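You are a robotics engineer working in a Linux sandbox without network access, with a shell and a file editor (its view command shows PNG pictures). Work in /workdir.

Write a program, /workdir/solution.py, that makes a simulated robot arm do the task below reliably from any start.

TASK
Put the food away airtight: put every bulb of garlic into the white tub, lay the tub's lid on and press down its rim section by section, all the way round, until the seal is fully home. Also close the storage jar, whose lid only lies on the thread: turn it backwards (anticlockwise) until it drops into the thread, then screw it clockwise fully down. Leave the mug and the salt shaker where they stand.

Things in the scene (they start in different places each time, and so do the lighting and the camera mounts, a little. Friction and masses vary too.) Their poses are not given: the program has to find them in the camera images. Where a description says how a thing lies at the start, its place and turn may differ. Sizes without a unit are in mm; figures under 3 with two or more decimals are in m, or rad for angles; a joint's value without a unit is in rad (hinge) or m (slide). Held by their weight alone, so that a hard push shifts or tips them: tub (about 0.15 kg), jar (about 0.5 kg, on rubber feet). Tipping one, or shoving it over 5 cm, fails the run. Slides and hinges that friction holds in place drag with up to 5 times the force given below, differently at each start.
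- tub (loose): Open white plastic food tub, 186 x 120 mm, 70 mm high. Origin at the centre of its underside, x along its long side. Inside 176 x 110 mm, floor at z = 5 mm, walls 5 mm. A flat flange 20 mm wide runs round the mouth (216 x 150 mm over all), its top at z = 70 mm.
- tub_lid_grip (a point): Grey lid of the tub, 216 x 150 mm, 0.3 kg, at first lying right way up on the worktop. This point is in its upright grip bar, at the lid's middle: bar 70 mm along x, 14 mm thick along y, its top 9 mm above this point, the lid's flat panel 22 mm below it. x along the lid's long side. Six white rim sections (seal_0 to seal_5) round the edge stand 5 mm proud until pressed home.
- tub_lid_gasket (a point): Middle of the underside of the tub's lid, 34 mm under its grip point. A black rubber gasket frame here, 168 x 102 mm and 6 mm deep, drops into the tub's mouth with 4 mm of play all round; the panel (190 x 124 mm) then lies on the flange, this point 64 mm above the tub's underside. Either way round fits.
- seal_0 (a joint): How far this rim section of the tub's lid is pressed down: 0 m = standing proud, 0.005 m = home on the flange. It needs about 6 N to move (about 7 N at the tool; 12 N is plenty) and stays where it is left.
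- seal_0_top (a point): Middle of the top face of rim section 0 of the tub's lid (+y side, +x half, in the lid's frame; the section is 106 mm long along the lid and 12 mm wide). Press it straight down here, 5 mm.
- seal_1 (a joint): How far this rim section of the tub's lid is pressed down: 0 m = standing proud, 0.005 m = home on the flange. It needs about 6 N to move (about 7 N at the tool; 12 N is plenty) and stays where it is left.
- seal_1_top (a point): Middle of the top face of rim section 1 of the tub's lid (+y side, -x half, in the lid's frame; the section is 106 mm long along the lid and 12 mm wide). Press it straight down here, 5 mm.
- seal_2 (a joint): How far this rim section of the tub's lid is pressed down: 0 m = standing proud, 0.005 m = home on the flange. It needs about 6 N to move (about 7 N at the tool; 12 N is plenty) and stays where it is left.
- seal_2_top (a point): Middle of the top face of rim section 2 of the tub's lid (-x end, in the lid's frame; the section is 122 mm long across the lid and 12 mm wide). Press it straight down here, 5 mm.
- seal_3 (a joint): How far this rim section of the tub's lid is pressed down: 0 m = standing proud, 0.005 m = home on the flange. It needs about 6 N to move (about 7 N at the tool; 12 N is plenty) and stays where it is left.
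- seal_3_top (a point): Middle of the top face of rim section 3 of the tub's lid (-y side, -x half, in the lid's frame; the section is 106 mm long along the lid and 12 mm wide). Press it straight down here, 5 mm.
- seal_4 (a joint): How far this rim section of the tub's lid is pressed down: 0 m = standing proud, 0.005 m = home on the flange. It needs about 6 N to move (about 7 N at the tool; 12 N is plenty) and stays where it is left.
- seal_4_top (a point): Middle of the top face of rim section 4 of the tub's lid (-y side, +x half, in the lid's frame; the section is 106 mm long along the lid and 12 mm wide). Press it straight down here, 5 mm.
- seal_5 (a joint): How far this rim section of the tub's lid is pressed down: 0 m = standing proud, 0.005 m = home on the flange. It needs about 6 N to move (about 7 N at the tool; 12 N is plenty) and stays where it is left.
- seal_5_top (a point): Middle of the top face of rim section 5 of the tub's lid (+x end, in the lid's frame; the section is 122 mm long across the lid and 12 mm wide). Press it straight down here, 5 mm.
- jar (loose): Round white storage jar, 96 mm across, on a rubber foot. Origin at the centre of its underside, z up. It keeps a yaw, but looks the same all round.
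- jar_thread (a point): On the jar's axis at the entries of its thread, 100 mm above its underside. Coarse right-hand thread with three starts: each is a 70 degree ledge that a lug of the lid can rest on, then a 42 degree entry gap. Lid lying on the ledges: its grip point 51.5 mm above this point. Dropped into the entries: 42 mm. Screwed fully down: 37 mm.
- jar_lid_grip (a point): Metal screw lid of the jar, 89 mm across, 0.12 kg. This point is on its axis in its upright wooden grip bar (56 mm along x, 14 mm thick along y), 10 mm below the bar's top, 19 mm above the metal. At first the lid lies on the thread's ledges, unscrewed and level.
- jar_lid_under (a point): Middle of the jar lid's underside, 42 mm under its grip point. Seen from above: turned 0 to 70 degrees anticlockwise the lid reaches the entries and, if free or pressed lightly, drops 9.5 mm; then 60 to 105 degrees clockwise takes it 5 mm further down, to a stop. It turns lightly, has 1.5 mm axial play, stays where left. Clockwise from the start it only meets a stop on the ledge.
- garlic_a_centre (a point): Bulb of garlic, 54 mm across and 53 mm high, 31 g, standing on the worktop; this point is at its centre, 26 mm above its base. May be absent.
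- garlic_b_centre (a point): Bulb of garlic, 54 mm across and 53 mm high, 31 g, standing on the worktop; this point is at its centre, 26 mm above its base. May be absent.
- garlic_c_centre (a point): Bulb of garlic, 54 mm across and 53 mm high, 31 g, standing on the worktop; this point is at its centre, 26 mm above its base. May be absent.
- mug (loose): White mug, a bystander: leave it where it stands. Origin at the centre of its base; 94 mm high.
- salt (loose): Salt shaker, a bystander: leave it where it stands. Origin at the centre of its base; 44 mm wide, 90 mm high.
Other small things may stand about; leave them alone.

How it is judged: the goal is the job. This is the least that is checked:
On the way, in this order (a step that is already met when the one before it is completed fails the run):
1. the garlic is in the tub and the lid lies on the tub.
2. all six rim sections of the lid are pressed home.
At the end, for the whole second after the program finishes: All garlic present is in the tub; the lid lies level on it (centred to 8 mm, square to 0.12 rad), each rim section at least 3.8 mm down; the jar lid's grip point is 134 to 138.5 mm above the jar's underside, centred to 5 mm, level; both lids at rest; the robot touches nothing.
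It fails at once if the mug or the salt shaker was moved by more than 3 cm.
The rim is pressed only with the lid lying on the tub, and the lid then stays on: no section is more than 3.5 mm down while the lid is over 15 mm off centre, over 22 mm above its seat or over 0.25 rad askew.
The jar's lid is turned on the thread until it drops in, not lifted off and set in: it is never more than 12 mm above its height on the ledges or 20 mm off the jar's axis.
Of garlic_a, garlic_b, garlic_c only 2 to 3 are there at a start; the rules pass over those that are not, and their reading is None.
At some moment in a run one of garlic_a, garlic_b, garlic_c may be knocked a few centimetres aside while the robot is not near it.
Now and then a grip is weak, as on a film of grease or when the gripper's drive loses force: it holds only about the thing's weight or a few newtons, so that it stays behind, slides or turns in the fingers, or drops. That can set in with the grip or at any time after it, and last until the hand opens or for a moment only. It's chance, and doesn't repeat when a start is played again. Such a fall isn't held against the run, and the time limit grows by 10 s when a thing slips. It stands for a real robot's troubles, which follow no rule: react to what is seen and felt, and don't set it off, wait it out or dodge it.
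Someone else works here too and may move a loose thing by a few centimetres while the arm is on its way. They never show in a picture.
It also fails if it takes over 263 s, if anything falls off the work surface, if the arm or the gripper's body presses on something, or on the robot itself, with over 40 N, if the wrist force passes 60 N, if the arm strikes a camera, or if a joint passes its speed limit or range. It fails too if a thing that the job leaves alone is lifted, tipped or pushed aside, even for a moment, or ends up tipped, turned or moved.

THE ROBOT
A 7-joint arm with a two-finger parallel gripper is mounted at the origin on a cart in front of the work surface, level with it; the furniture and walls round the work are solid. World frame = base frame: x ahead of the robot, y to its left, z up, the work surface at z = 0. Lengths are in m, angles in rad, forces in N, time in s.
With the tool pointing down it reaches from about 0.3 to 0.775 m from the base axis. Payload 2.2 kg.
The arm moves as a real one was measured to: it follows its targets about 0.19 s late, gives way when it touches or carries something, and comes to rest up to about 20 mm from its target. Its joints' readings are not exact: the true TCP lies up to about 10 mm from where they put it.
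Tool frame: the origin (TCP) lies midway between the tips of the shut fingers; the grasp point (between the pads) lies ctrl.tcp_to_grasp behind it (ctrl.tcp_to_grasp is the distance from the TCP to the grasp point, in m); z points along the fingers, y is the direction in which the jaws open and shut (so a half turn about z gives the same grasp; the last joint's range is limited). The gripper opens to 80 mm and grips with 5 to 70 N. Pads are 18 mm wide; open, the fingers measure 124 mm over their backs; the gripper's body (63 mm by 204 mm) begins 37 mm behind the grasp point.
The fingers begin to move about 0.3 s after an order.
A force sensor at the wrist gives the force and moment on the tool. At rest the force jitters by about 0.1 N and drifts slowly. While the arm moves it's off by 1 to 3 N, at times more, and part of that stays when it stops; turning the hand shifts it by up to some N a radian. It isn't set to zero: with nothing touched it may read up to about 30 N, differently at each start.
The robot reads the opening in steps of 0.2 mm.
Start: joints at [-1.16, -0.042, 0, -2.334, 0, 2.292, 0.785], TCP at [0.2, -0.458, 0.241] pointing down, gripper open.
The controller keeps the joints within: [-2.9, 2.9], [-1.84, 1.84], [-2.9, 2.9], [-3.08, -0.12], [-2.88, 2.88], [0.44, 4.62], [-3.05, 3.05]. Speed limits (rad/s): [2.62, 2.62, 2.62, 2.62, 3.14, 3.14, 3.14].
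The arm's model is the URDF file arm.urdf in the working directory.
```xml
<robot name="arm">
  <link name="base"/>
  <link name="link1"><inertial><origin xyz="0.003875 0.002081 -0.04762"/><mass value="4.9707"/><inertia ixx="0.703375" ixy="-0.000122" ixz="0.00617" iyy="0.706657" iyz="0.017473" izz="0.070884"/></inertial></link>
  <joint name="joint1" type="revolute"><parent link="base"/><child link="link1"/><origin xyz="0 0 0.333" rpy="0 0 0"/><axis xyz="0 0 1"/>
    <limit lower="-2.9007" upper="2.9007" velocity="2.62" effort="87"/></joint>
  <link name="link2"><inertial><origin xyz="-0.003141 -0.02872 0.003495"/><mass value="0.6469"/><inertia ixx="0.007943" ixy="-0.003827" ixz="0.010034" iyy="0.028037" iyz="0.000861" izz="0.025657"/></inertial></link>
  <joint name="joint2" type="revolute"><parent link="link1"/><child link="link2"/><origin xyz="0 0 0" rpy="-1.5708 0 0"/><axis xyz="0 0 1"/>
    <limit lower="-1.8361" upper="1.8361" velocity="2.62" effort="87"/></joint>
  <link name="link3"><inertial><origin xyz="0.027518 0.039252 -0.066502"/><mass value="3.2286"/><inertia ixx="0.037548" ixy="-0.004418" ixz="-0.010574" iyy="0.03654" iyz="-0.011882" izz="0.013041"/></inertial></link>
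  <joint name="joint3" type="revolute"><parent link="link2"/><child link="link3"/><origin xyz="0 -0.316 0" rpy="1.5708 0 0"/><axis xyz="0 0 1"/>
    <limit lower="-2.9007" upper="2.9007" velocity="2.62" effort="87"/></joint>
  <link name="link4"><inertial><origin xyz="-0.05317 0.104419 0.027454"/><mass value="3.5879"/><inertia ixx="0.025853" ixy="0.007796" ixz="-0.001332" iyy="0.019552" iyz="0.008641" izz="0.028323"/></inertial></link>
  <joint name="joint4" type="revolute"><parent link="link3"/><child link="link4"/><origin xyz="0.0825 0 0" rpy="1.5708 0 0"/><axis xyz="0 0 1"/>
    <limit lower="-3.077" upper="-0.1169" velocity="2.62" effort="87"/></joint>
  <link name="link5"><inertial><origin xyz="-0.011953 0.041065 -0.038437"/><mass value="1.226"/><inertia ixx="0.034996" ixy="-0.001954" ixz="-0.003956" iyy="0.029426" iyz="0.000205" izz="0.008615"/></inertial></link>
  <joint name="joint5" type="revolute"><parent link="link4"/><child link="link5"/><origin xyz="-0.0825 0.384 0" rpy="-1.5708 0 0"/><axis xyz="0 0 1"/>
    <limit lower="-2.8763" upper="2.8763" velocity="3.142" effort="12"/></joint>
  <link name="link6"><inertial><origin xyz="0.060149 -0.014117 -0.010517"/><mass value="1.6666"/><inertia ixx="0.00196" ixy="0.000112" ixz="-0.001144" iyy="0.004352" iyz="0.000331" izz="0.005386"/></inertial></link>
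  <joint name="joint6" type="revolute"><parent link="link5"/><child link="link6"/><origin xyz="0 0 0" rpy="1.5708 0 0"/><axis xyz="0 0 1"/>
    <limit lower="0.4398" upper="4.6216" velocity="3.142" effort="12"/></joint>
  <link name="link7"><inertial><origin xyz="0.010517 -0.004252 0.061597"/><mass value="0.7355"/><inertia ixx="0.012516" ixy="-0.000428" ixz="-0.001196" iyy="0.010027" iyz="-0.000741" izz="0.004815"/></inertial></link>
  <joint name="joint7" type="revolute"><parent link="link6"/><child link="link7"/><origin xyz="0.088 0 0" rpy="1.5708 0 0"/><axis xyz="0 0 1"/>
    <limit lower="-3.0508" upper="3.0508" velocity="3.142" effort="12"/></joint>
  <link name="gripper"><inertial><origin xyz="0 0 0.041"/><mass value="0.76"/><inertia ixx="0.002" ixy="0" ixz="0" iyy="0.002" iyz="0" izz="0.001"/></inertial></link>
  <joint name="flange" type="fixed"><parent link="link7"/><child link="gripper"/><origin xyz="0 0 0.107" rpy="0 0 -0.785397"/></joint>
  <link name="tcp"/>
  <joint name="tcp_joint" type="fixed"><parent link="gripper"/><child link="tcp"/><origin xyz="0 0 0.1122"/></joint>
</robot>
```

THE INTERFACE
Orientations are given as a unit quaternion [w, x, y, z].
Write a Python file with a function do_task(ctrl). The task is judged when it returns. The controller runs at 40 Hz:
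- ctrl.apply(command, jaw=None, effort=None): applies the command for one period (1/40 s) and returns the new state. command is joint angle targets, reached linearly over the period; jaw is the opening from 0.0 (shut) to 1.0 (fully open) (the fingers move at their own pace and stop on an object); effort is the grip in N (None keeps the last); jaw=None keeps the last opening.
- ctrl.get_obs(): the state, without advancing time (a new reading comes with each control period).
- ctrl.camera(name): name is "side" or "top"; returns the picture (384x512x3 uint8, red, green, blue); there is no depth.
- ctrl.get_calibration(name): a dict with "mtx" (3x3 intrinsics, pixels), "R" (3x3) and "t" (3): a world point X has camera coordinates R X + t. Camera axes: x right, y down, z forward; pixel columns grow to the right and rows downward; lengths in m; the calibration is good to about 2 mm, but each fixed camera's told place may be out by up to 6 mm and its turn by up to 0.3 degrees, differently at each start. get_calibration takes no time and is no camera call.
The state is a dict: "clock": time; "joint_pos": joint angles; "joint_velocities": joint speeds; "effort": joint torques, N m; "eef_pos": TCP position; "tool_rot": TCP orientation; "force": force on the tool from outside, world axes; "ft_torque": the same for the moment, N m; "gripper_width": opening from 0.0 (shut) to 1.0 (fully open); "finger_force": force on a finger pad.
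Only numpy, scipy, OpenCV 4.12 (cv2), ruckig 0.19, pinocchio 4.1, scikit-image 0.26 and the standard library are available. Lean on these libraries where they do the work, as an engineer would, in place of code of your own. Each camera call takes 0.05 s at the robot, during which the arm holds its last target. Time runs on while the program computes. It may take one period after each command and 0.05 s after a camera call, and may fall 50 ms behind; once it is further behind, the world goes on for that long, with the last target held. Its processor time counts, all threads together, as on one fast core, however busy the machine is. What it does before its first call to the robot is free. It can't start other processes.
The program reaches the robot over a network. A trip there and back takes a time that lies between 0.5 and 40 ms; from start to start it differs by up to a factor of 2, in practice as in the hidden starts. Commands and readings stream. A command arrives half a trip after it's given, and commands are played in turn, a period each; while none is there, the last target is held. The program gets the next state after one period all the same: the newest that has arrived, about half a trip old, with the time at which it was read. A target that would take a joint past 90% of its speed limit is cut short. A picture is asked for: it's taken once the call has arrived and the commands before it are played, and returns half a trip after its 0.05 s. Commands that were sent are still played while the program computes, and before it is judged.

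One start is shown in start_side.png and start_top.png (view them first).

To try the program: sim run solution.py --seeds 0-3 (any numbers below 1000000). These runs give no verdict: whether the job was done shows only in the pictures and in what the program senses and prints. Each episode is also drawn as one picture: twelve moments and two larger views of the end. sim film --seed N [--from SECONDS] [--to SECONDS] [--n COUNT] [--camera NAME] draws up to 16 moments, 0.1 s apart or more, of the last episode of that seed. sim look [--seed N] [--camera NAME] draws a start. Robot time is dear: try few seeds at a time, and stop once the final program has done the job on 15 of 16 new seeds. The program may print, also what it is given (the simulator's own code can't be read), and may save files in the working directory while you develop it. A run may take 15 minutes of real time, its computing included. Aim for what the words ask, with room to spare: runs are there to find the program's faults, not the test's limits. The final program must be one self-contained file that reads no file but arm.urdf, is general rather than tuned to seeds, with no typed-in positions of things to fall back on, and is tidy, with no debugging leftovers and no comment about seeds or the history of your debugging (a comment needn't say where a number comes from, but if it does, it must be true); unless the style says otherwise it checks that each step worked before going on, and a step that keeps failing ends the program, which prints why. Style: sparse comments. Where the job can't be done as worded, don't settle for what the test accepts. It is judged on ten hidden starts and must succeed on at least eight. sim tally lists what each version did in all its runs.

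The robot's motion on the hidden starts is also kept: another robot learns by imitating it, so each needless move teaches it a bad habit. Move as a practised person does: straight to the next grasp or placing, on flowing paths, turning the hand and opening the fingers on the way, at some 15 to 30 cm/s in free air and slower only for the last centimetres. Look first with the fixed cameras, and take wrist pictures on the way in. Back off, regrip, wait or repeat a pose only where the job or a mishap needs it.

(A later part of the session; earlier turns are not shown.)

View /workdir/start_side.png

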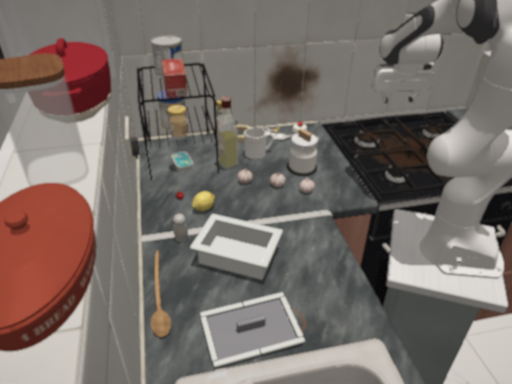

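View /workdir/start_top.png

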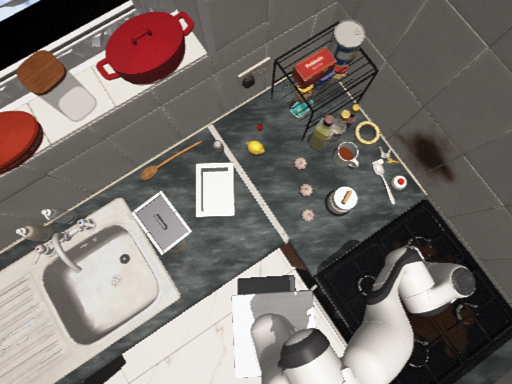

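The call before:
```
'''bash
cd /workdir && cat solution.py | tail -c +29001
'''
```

```text
rid(pose[:2] - 0.036, pose[:2] + 0.036, 0.002)
            moments = cv2.moments(ramp(self.top.rectify(self.top.wood, patch, 0.15), 70, 100))
            if 100 < moments["m00"] < 600:
                pose[3] = 0.5 * np.arctan2(2 * moments["mu11"], moments["mu02"] - moments["mu20"])
                guesses.append(pose)
        found = best_fit([self.top], model, guesses, reaches=(3, 2, 1.5)) if guesses else None
        if found is None or found.support < 0.55:
            raise Failure("cannot find the jar")
        fits = {metal: fit([self.side], jar_lid(metal) + JAR_FOOT, found.pose, reaches=(4, 3, 1.5))
                for metal in (JAR_METAL, JAR_METAL - JAR_DROP)}
        self.jar_metal = max(fits, key=lambda metal: fits[metal].support)
        self.jar_from_side = fits[self.jar_metal]
        self.jar = fit([self.top], jar_lid(self.jar_metal), found.pose).pose

    def locate_fallen_lid(self):
        """The lid may lie on the worktop, on the tub, or lean from one to the other."""
        guesses = []
        for z in (0.0, 0.035, LID_SEAT):
            for pose in search(self.fresh, LID_OUTLINE, COARSE_WORKSPACE, ANY_YAW, z, count=2):
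                guesses.append(pose)
                for axis in rot_z(pose[3]).T[:2] if z else ():
                    guesses += [pose + np.r_[0, 0, 0, 0, lean * axis[:2]] for lean in (-0.35, 0.35)]
        found = best_fit(self.fresh, LID, guesses, spread=(0.05, 0.05, 0.05, 0.5, 0.5, 0.5), reaches=(7, 5, 3, 2, 1.5))
        if found.support < 0.5:
            raise Failure("cannot find the tub's lid right way up")
        self.lid = found.pose

    def locate_held_lid(self, guess):
        """The lid's pose in the hand, allowing for its having slid or turned there; the guess if it does not show."""
        found = fit(self.fresh, LID, guess, (0.008, 0.008, 0.01, 0.03, 0.08, 0.08), (5, 4, 3, 2, 1.5))
        if abs(found.pose[2] - guess[2]) < 0.004:
            guess_there = np.r_[found.pose[:2], guess[2], found.pose[3:]]
            found = fit(self.fresh, LID, guess_there, (0.004, 0.004, 0.0007, 0.03, 0.02, 0.02), (2, 1.5))
        return found.pose if found.support > 0.65 else guess

    def lid_is_seated(self):
        lid, tub = self.lid, self.tub
        return (distance(lid, tub) < 0.006 and abs(wrap(lid[3] - tub[3])) < 0.06
                and np.abs(lid[4:]).max() < 0.02 and abs(lid[2] - LID_SEAT) < 0.004)

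    def hide_lid(self, pose):
        for camera in self.fresh:
            camera.silhouette(place(pose, corners(0.112, 0.079, 0.003, RIM_TOP + 0.003)), camera.hidden)

    def tub_silhouette(self, camera):
        body = np.vstack([corners(0.108, 0.075, FLANGE_TOP), corners(0.093, 0.060, 0.0)])
        return camera.silhouette(place(self.tub, body), np.zeros_like(camera.hidden))

    def in_tub_frame(self, points):
        return (points - self.tub[:3]) @ orientation(self.tub)

    def tub_distance(self, points):
        local = self.in_tub_frame(points)
        walls = np.abs(local) - [0.093, 0.060, FLANGE_TOP]
        flange = np.abs(local - [0, 0, FLANGE_TOP - 0.006]) - [0.108, 0.075, 0.006]
        return np.minimum(walls.max(-1), flange.max(-1))

    def loose_garlic(self):
        """The bulbs outside the tub that show from above."""
        camera, bulbs = self.top.without(self.tub_silhouette(self.top)), []
        for xy, score in pink_patches(camera, 0.09, least=0.15):
            if self.clutter and self.room(xy[None])[0] < 0.005:
                continue
            under_flange = self.tub_distance(np.r_[xy, FLANGE_TOP]) < 0.03
            reaches, evidence, seen = ((4, 3, 2, 1.5), 0.85, 0.3) if under_flange else ((2, 1.5), 1.05, 0.6)
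            found = fit([camera], GARLIC, np.r_[xy, 0, 0, 0, 0], (0.006, 0.006, 0, 0, 0, 0), reaches)
            if score + found.support > evidence and found.seen > seen:
                bulbs.append(found.pose[:2])
        return bulbs

    def stowed_garlic(self):
        """Where along the tub the bulbs in it lie; None while the arm is in the way."""
        floor = place(self.tub, rectangle(0.08, 0.045, GARLIC_Z)[0])
        if self.top.sample(self.top.hidden, self.top.project(floor)[None]).any():
            return None
        camera = self.top.without(1 - self.tub_silhouette(self.top))
        return [self.in_tub_frame(np.r_[xy, 0])[0] for xy, _ in pink_patches(camera, 0.085, least=0.25)]

    def clutter_distance(self, z):
        """Distance to the places at this height where both cameras see something other than the job's things."""
        taken = True
        for camera in (self.top, self.side):
            known = camera.silhouette(place(self.lid, corners(0.108, 0.075, 0.0, 0.02)), camera.hidden.copy())
            if camera is self.top:
                known = np.maximum(known, self.tub_silhouette(camera))
            for xy in self.garlic:
                camera.silhouette(corners(0.026, 0.026, 0.005, 0.05) + [*xy, 0], known)
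            something = (camera.grey > 1.4 * camera.balance[0]) | (camera.redness > 0.035) | (camera.yellowness > 0.1)
            something = something * (1 - cv2.dilate(known, np.ones((3, 3))))
            taken = taken & (camera.rectify(something, WORKSPACE, z) > 0.5)
        return WORKSPACE.step * ndimage.distance_transform_edt(~ndimage.binary_opening(taken))

    def room(self, xy):
        """Distance from each place to the nearest tall bystander."""
        return WORKSPACE.lookup(self.clutter[-1][1], xy)

    def clearance(self, points, tub=True):
        """Distance from each point to the nearest thing that must not be touched."""
        xy, z = points[..., :2], points[..., 2]
        gaps = [np.maximum(WORKSPACE.lookup(gap, xy) - 0.004, z - top) for top, gap in self.clutter]
        gaps.append(np.maximum(np.linalg.norm(xy - self.jar[:2], axis=-1) - 0.052, z - 0.15))
        if tub:
            gaps.append(self.tub_distance(points))
        return np.min(gaps, 0)

    def update_hand(self):
        """Measures how far the wrist cap lies from where the joint readings put it."""
        expected = wrist_cap(self.joints[self.top])
        guess = expected + np.r_[self.arm.offset, 0, 0, 0]
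        for reaches in ((3, 2, 1.5), (7, 5, 3, 2, 1.5)):
            found = fit([self.top], CAP, guess, (0.01, 0.01, 0, 0, 0, 0), reaches, masked=False)
            if found.support > 0.6:
                self.arm.offset = found.pose[:3] - expected[:3]
                break

    def track(self, model, outline, pose, least=0.002):
        """The thing's pose in the latest pictures; the old one unless they show that it has moved."""
        found = fit(self.fresh, model, pose)
        if found.seen < 0.35 and self.side not in self.fresh:
            return pose
        if found.support < 0.9:
            nearby = Grid(pose[:2] - 0.16, pose[:2] + 0.16, 0.005)
            yaws = pose[3] + np.linspace(-0.3, 0.3, 5)
            guesses = search(self.fresh, outline, nearby, yaws, pose[2], count=1) if found.seen >= 0.35 else []
            if found.seen < 0.35 or found.support < 0.5:
                guesses += [pose + np.r_[0.028 * rot_z(a)[:2, 0], 0, 0, 0, 0] for a in np.arange(8) * np.pi / 4]
            other = best_fit(self.fresh, model, guesses, reaches=(5, 3, 1.5))
            better = other.support > 0.5 and other.score > 1.2 * found.score + 0.02
            if better and 0.008 < distance(other.pose, pose) < 0.08:
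                return other.pose
        shift = distance(found.pose, pose) + 0.05 * abs(found.pose[3] - pose[3])
        return found.pose if found.support > 0.6 and shift > (least if found.seen > 0.35 else 0.005) else pose

    def update_tub(self):
        self.tub = self.track(TUB, TUB_OUTLINE, self.tub)

    def update_lid(self, least=0.002):
        self.lid = self.track(LID, LID_OUTLINE, self.lid, least)

    def jar_is_in_place(self):
        before = self.jar_from_side
        now = fit([self.side], jar_lid(self.jar_metal) + JAR_FOOT, before.pose, reaches=(4, 3, 1.5))
        return distance(now.pose, before.pose) < 0.009 and now.support > 0.55 * before.support

    def update_garlic(self, index):
        """Follows a loose bulb: from above where the arm allows it, else from the side."""
        old = self.garlic[index]

        def nearest(seen, radius):
            others = self.garlic[:index] + self.garlic[index + 1:]
            seen = [xy for xy in seen if distance(xy, old) < radius and all(distance(xy, o) > 0.025 for o in others)]
            return min(seen, key=lambda xy: distance(xy, old), default=None)

        def shows(camera, xy):
            return camera.sample(camera.hidden, camera.project(GARLIC[0].points + [*xy, 0])[None]).mean() < 0.05

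        if shows(self.top, old):
            new = nearest(self.loose_garlic(), 0.1)
            if new is not None:
                self.garlic[index] = new
                return
        side = self.side.without(self.tub_silhouette(self.side))
        if self.side in self.fresh and shows(side, old):
            new = nearest([xy for xy, _ in pink_patches(side, 0.06) if shows(side, xy)], 0.08)
            if new is not None and distance(new, old) > 0.015:
                self.garlic[index] = new


ATTEMPTS = 4
WRIST_LIMIT = 2.95
BAR = 0.014
HOVER = 0.0015  # of the fingertips over the jar's lid while the jaws close
# Ways to take a bulb: the grasp point's height, the hand's lean, and the clearance it must gain to be worth it.
GARLIC_GRASPS = [(0.026, 0.0, 0.0), (0.033, 0.0, 0.002), (0.026, -0.35, 0.004), (0.026, 0.35, 0.004),
                 (0.026, -0.7, 0.008), (0.026, 0.7, 0.008)]
SEALS = np.array([[0.053, 0.0665], [-0.053, 0.0665], [-0.0995, 0], [-0.053, -0.0665], [0.053, -0.0665], [0.0995, 0]])
SEAL_TOP, SEAL_TRAVEL, SEAL_SPEED = LID_SEAT + RIM_TOP, 0.005, 0.022
MAX_PRESS = 36.0
GIVE = 4e-5  # m per N by which the hand seems to sink into something rigid
SENSOR_HEIGHT = 0.222  # above the fingertips

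# Points swept by the hand's body, its open fingers and a bulb between them, in the tool frame about the grasp point.
HAND_BODY = np.array([[side * x, y, z] for side in (-1, 1) for y in np.linspace(-0.102, 0.102, 13) for x, z in
                      ((0.0, -0.037), (0.026, -0.037), (0.03, -0.048), (0.032, -0.06), (0.032, -0.1), (0.032, -0.14))])
FINGERS = np.array([[x, side * y, z] for side in (-1, 1) for x in (-0.01, 0.01)
                    for y, z in ((0.04, 0.005), (0.05, 0.005), (0.05, -0.01), (0.04, -0.025), (0.062, -0.025))])
BULB = np.array([[x, 0.0, z] for x in (-0.022, 0.022) for z in (-0.015, -0.026)])


@dataclass
class Grasp:
    yaw: float
    tilt: np.ndarray
    z: float
    merit: float


def always():
    return True


def wrist_angle(xy, yaw):
    return np.arctan2(xy[1], xy[0]) - yaw + np.pi / 4


class Job:
    def __init__(self, ctrl):
        self.arm = Arm(ctrl)
        self.scene = Scene(self.arm)
        self.grasp_depth = ctrl.tcp_to_grasp
        self.garlic_count = len(self.scene.garlic)
        self.stowed = []
        self.seal_force = 6.0

    # Moves

    def nearest_yaw(self, xy, yaw, room=0.25):
        start = self.arm.plane.goal[2]
        options = start + wrap(yaw - start) + np.pi * np.array([0, -1, 1])
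        return min((y for y in options if abs(wrist_angle(xy, y)) < WRIST_LIMIT - room), key=lambda y: abs(y - start))

    def rise(self, z, clear, ok=always):
        """Starts up to z and returns at the height from which a sideways move may blend in."""
        arm = self.arm
        arm.aim_height(z)
        arm.run(lambda: arm.height.pos[0] >= clear or not ok())

    def approach(self, target, update, floor, ok=always, early_look=True, lead=0.25):
        """Travels to target() = (xy, yaw, tilt) and starts down towards the floor height.

        Pictures are taken on the way in, and update() revises the target from them or vetoes it with False.
        """
        arm, scene = self.arm, self.scene
        travel_z = arm.height.goal[0]
        arm.aim_plane(*target())
        if early_look and arm.plane.time_left > 1.0:
            arm.run(lambda: arm.plane.time_left < 0.9)
            scene.shoot(scene.top)
            update()
            arm.aim_plane(*target())
        for _ in range(ATTEMPTS):
            if not arm.run(lambda: arm.plane.time_left < 0.45 or not ok()) or not ok():
                return False
            arm.aim_height(floor, np.clip((travel_z - floor) / 0.55, 0.02, 0.17))
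            arm.run(lambda: arm.plane.time_left <= lead)
            scene.shoot(scene.side, scene.top)
            scene.update_hand()
            arm.step()
            if update() is False or not ok():
                return False
            goal = arm.plane.goal
            arm.aim_plane(*target())
            if distance(arm.plane.goal, goal) < 0.01 and np.abs(arm.plane.goal - goal).max() < 0.15:
                return True
            arm.aim_plane(goal[:2], goal[2], goal[3:])
            self.rise(travel_z, travel_z - 0.025)
            arm.aim_plane(*target())
        return False

    def lower(self, z, jaws, effort=None, force=8.0):
        """Goes down to z, ordering the jaws so that they move on arrival; False if it is stopped well short."""
        arm = self.arm
        arm.tare()
        arm.aim_height(z, 0.16)

        def blocked():
            return arm.wrench[2] > force

        arm.run(lambda: blocked() or arm.height.time_left < 0.25)
        arrived = not blocked()
        if arrived:
            arm.set_jaws(jaws, effort)
        if arm.run(blocked, 0.35):
            arm.rest()
        return arrived

    def touch(self, z, above, below, speed=0.03):
        """Comes to rest on a surface expected between z + above and z - below; False if it is not there."""
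        arm = self.arm
        arm.tare()
        arm.glide(z + above, speed)

        def felt():
            return arm.wrench[2] > (4.0 if arm.position[2] < z + above else 7.0)

        arm.run(lambda: felt() or arm.height.pos[0] < z - below - 0.003)
        arm.rest()
        if not felt() or arm.position[2] > z + above + 0.001:
            return False
        arm.push = 3.0
        return True

    def await_grip(self, low, high):
        """Waits for the closing jaws to stop; True if they stop between these widths."""
        arm, widths = self.arm, deque(maxlen=3)

        def stopped():
            widths.append(arm.width)
            return arm.width < low or len(widths) == 3 and arm.width < high and np.ptp(widths) < 0.0005

        return arm.run(stopped, 1.5) and arm.width >= low

    def await_bar(self):
        return self.await_grip(BAR - 0.003, BAR + 0.002)

    def release(self, width):
        arm = self.arm
        free = min(arm.width + 0.004, width - 0.002)
        arm.set_jaws(width)
        arm.run(lambda: arm.width > free, 1.0)

    def look_from_aside(self, xy, side):
        """Swings the arm out of the top camera's line to xy, to the left (1) or right (-1), and takes pictures."""
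        arm = self.arm
        arm.load = 0.0
        self.rise(0.21, 0.17)
        bearing = np.arctan2(xy[1], xy[0]) + (0.6 if side > 0 else -0.75)
< truncated lines 318-410 >
...rags.append(abs(arm.wrench[5]))
            at_stop = len(drags) > 6 and min(drags[-3:]) > min(np.median(drags[:-3]) + 0.07, 0.3)
            return start - arm.position[2] > 0.0025 or entered and (at_stop or turned > 0.75)

        def settled():
            heights.append(arm.position[2])
            falling = 0.0025 < start - heights[-1] < JAR_DROP - 0.004
            return len(heights) == 7 and np.ptp(heights) < 0.0003 and not falling

        self.twist(1.45, found, 0.8)
        arm.run(settled, 1.5)

    def screw_down(self):
        """Turns until the lid has run down the thread and sinks no more; at the stop the jar yields on its feet."""
        arm = self.arm
        entry, depth, sank_at = arm.position[2], 0.0, 0.0

        def home(turned):
            nonlocal depth, sank_at
            if entry - arm.position[2] > depth + 0.0003:
                depth, sank_at = entry - arm.position[2], turned
            return depth > JAR_SCREW - 0.0013 and turned > sank_at + 0.25

        return self.twist(-2.6, home, 0.9) and depth < JAR_SCREW + 0.003

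    # Garlic

    def stow_garlic(self):
        arm, scene = self.arm, self.scene
        mishaps = 0
        while scene.garlic:
            index = int(np.argmax([self.plan_garlic_grasp(i).merit - 0.02 * distance(xy, arm.position)
                                   for i, xy in enumerate(scene.garlic)]))
            if self.pick_garlic(index) and self.put_garlic(scene.garlic.pop(index)):
                continue
            mishaps += 1
            if mishaps > ATTEMPTS + 1:
                raise Failure("the garlic could not be got into the tub")
            self.count_garlic()

    def count_garlic(self):
        """Finds every bulb again, in the tub or out of it."""
        scene = self.scene
        for xy, side in ((scene.tub, 1), (scene.tub[:2] - [0, 0.2], -1)):
            self.look_from_aside(xy, side)
            scene.update_tub()
            scene.garlic, self.stowed = scene.loose_garlic(), scene.stowed_garlic() or []
            if scene.garlic or len(self.stowed) >= max(self.garlic_count, 2):
                return
        raise Failure("a bulb of garlic is neither in the tub nor in sight")

    def review_tub(self):
        self.scene.update_tub()
        seen = self.scene.stowed_garlic()
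        if seen is not None and len(seen) == len(self.stowed):
            self.stowed = seen

    def garlic_is_missing(self):
        seen = self.scene.stowed_garlic()
        return len(self.stowed if seen is None else seen) < max(self.garlic_count, 2) or bool(self.scene.loose_garlic())

    def plan_garlic_grasp(self, index):
        """The grasp that keeps the hand clear of the bulb's neighbours with the least turning and leaning."""
        scene, xy = self.scene, self.scene.garlic[index]
        yaws = [self.nearest_yaw(xy, yaw) for yaw in ANY_YAW]
        hand, grasps = np.vstack([HAND_BODY, FINGERS, BULB]), []
        for z, lean, cost in GARLIC_GRASPS:
            tilts = [lean * rot_z(yaw)[:2, 1] for yaw in yaws]
            points = np.array([hand @ tool_rotation(yaw, tilt).T for yaw, tilt in zip(yaws, tilts)]) + [*xy, z]
            gaps = scene.clearance(points)
            for other in scene.garlic[:index] + scene.garlic[index + 1:]:
                gaps = np.minimum(gaps, np.linalg.norm(points - [*other, GARLIC_Z], axis=-1) - GARLIC_RADIUS + 0.006)
            for yaw, tilt, gap in zip(yaws, tilts, gaps.min(1)):
                turning = abs(yaw - self.arm.plane.pos[2]) + abs(wrap(yaw - scene.tub[3]))
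                grasps.append(Grasp(yaw, tilt, z, min(gap, 0.014) - 0.002 * turning - cost))
            if cost == 0 and gaps.min(1).max() > 0.008:
                break
        grasps.sort(key=lambda grasp: -grasp.merit)
        return next(g for g in grasps if not g.tilt.any() or self.arm.can_lean(xy, g.yaw, g.tilt))

    def pick_garlic(self, index):
        arm, scene = self.arm, self.scene
        grasp = self.plan_garlic_grasp(index)

        def update():
            nonlocal grasp
            bulb, tub = scene.garlic[index], scene.tub
            self.review_tub()
            scene.update_garlic(index)
            if max(distance(bulb, scene.garlic[index]), distance(tub, scene.tub)) > 0.006:
                grasp = self.plan_garlic_grasp(index)

        def target():
            return scene.garlic[index] - grasp.z * slant(grasp.tilt), grasp.yaw, grasp.tilt

        arm.set_jaws(JAW_SPAN)
        gripped = (self.approach(target, update, 0.062)
                   and self.lower(grasp.z - self.grasp_depth * np.cos(np.linalg.norm(grasp.tilt)), 0.0, 25)
                   and self.await_grip(0.036, 0.066))
        if not gripped:
            self.release(JAW_SPAN)
        return gripped

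    def put_garlic(self, origin):
        """False if the bulb is lost on the way."""
        arm, scene = self.arm, self.scene
        slots = np.linspace(-1, 1, 11) * (0.055 if self.garlic_count > 2 else 0.04)

        def holding():
            return arm.width > 0.033

        def merit(x):
            room = min((abs(x - other) for other in self.stowed), default=abs(x))
            return room - 0.05 * distance(place(scene.tub, [x, 0, 0]), origin)

        def target():
            xy = place(scene.tub, [slot, 0, 0])[:2]
            return xy, self.nearest_yaw(xy, scene.tub[3])

        crowded = arm.plane.goal[3:].any() or scene.room(np.linspace(origin, scene.tub[:2], 10)).min() < 0.08
        self.rise(0.135 if crowded else 0.115, 0.10 if crowded else 0.075, holding)
        for _ in range(ATTEMPTS):
            slot = max(slots, key=merit)
            if holding() and self.approach(target, scene.update_tub, 0.092, holding, early_look=False):
                # The fingers fit between the tub's walls only near their tips and barely opened.
                body = HAND_BODY @ tool_rotation(arm.plane.goal[2]).T + [*arm.plane.goal[:2], 0.052]
                z = (0.052 if scene.clearance(body, tub=False).min() > 0.006 else 0.066) - self.grasp_depth
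                opening = arm.width + 0.006
                if self.lower(z, opening, force=6.0) and holding():
                    self.release(opening)
                    self.stowed.append(slot)
                    self.rise(0.115, 0.066)
                    return True
            if not holding():
                return False
            self.look_from_aside(scene.tub, -1)
            self.review_tub()
        raise Failure("there is no way into the tub for the garlic")

    # Tub lid

    def lay_lid(self):
        scene = self.scene
        for attempt in range(ATTEMPTS):
            grip = self.reach_lid()
            if attempt == 0 and self.garlic_is_missing():
                self.count_garlic()
                self.stow_garlic()
                continue
            if grip is not None and self.lower(grip, 0.0, 60) and self.await_bar() and self.seat_lid():
                return
            self.arm.aim_height(self.arm.height.pos[0])
            self.release(0.06)
            self.look_from_aside(scene.tub, -1)
            scene.locate_fallen_lid()
            scene.hide_lid(scene.lid)
            scene.update_tub()
            if scene.lid_is_seated():
                scene.lid = np.r_[scene.lid[:2], LID_SEAT, scene.lid[3], 0, 0]
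                return
        raise Failure("the lid could not be laid on the tub")

    def plan_lid_grasp(self):
        """Where on the bar the fingertips go, in the lid's frame: low and central unless the hand's body needs room."""
        scene = self.scene
        options = np.array([[x, 0, z] for x in (0.0, -0.015, 0.015) for z in (0.021, 0.030)])
        body = HAND_BODY * [1, -1, -1] + [0, 0, self.grasp_depth]
        gaps = scene.clearance(place(scene.lid, options[:, None] + body)).min(1)
        return options[np.argmax(np.minimum(gaps, 0.006) - 0.3 * np.abs(options[:, 0]) - 0.1 * options[:, 2])]

    def reach_lid(self):
        """Brings the hand over the lid's bar; returns the height at which to grip, or None."""
        arm, scene = self.arm, self.scene
        level = np.abs(scene.lid[4:]).max() < 0.02
        grip = self.plan_lid_grasp()

        def update():
            nonlocal grip
            lid, tub = scene.lid, scene.tub
            if level:
                scene.update_lid()
            if distance(scene.lid, scene.tub) > 0.17:
                scene.update_tub()
            if max(distance(lid, scene.lid), distance(tub, scene.tub)) > 0.005:
                grip = self.plan_lid_grasp()

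        def target():
            point, tilt = place(scene.lid, grip), scene.lid[4:]
            return point[:2] - point[2] * slant(tilt), self.nearest_yaw(point, scene.lid[3]), tilt

        arm.set_jaws(0.045 if level else 0.07)
        return place(scene.lid, grip)[2] if self.approach(target, update, scene.lid[2] + 0.058) else None

    def carrying_height(self):
        scene = self.scene
        start = np.r_[scene.lid[:2], 0.085, scene.lid[3], 0, 0]
        end = np.r_[scene.tub[:2], 0.085, scene.lid[3] + wrap(scene.tub[3] - scene.lid[3]), 0, 0]
        sweep = np.array([place(pose, LID[0].points * [1, 1, 0]) for pose in np.linspace(start, end, 12)])
        height = 0.095 if scene.clearance(sweep, tub=False).min() > 0.008 else 0.112
        return max(height, scene.lid[2] + 0.035) + 0.1 * np.linalg.norm(scene.lid[4:])

    def seat_lid(self):
        arm, scene = self.arm, self.scene
        # The lid's place from the fingertips and its turn, both in the hand's frame; the jaws have centred it.
        held = (scene.lid[:3] - arm.position) @ orientation(np.r_[0, 0, 0, arm.plane.goal[2:]]) * [1, 0, 1]
        twist, nudge = 0.0, np.zeros(2)

        def holding():
            return abs(arm.width - BAR) < 0.004

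        def target():
            yaw = self.nearest_yaw(scene.tub, scene.tub[3] - twist)
            return scene.tub[:2] - (rot_z(yaw) @ held)[:2] + nudge, yaw

        def update():
            nonlocal held, twist
            hand = tool_position(scene.joints[scene.side]) + arm.offset
            lid = scene.locate_held_lid(np.r_[hand + rot_z(arm.yaw) @ held, arm.yaw + twist, 0, 0])
            held, twist = (lid[:3] - hand) @ rot_z(arm.yaw), lid[3] - arm.yaw
            scene.hide_lid(lid)
            scene.update_tub()

        height = self.carrying_height()
        arm.load = 3.0
        self.rise(height - held[2], height - held[2] - 0.03, holding)
        for attempt in range(2):
            if not (holding() and self.approach(target, update, 0.083 - held[2], holding, early_look=False, lead=0.0)):
                return False
            arm.run(lambda: arm.plane.time_left < 0.3)
            if not self.touch(LID_SEAT - held[2], 0.013, 0.004):
                return False
            arm.push = 5.0
            arm.pause(0.25)
            gap = arm.position[2] + held[2] - LID_SEAT
            if holding() and abs(gap) < 0.0028:
                break
            if attempt or not 0 < gap < 0.009:
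                return False
            # The gasket rests on the flange; the moment tells on which side.
            force, moment = arm.wrench[:3], arm.wrench[3:]
            contact = np.array([-moment[1], moment[0]]) - SENSOR_HEIGHT * force[:2]
            nudge = -0.0035 * contact / (np.linalg.norm(contact) + 1e-9)
            self.rise(0.09 - held[2], 0.08 - held[2], holding)
        scene.lid = np.r_[(arm.position + rot_z(arm.yaw) @ held)[:2], LID_SEAT, arm.yaw + twist, 0, 0]
        arm.load = 0.0
        arm.aim_height(arm.position[2])
        self.release(0.035)
        self.rise(0.12, 0.10)
        return True

    # Seal

    def seal_lid(self):
        arm, scene = self.arm, self.scene
        arm.set_jaws(0.0, 40)
        scene.lid[2] -= SEAL_TRAVEL / 2  # the outline that is tracked lies between proud and pressed sections
        first = int(np.argmin(place(scene.lid, np.c_[SEALS, np.zeros(6)])[:, 1]))
        for index in np.roll(np.arange(6), -first):
            pressed = False
            for _ in range(ATTEMPTS):
                lid = scene.lid
                if self.reach_section(SEALS[index]):
                    if self.press_home(pressed):
                        break
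                    pressed = True
                if scene.lid is lid:
                    self.look_from_aside(lid, -1)
                    scene.update_lid()
                else:
                    self.rise(0.12, 0.112)
            else:
                raise Failure(f"rim section {index} would not go home")
            self.rise(SEAL_TOP + 0.013, SEAL_TOP - 0.002)
        arm.aim_height(0.17)
        arm.run(lambda: arm.height.time_left == 0)

    def reach_section(self, point):
        """Sets the shut fingers on a rim section, over its inner edge so that pressing does not tip the tub."""
        arm, scene = self.arm, self.scene
        lid = scene.lid
        xy = place(lid, [*point, 0])[:2]
        arm.aim_plane(xy, self.nearest_yaw(xy, arm.plane.goal[2], room=0.0))
        arm.run(lambda: arm.plane.time_left < 0.35)
        arm.glide(SEAL_TOP + 0.006, SEAL_SPEED)
        arm.run(lambda: arm.plane.time_left < 0.2)
        scene.shoot(scene.side)
        scene.update_lid(least=0.008)
        return scene.lid is lid and self.touch(SEAL_TOP, 0.006, 0.012, SEAL_SPEED)

    def press_home(self, pressed_before):
        """Presses harder until the section has slid down and stopped."""
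        arm = self.arm
        top, heights, sliding = arm.position[2], deque(maxlen=6), False
        arm.push = min(self.seal_force - 1, 11.0)
        for _ in range(round(6 / DT)):
            arm.step()
            z, force = arm.position[2], arm.wrench[2]
            heights.append(z)
            if force < 4.0 and not sliding:
                top = min(top, z)
            travel = top - z - GIVE * force
            moving = len(heights) < 6 or np.ptp(heights) > 0.0004
            if travel > 0.0015 and not sliding:
                sliding, self.seal_force = True, np.clip(force, 6.0, MAX_PRESS - 4)
                arm.push, arm.push_trim = min(arm.push, self.seal_force + 2), min(arm.push_trim, 0.0)
            if travel > SEAL_TRAVEL + 0.004:
                return False
            if travel > SEAL_TRAVEL - 0.0012 and not moving and force > max(self.seal_force + 3, 12.0):
                arm.feel_height(SEAL_TOP - SEAL_TRAVEL - GIVE * force)
                return True
            if arm.push > MAX_PRESS:
                # A section that was pressed before has no travel left to show; its height has to tell.
                return pressed_before and SEAL_TOP - 0.011 < z < SEAL_TOP - 0.003
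            if not (sliding and moving):
                arm.push += 18 * DT
        return False


def do_task(ctrl):
    try:
        job = Job(ctrl)
        job.close_jar()
        job.stow_garlic()
        job.lay_lid()
        job.seal_lid()
        print("Done.")
    except Failure as failure:
        print("Stopped:", failure)
```

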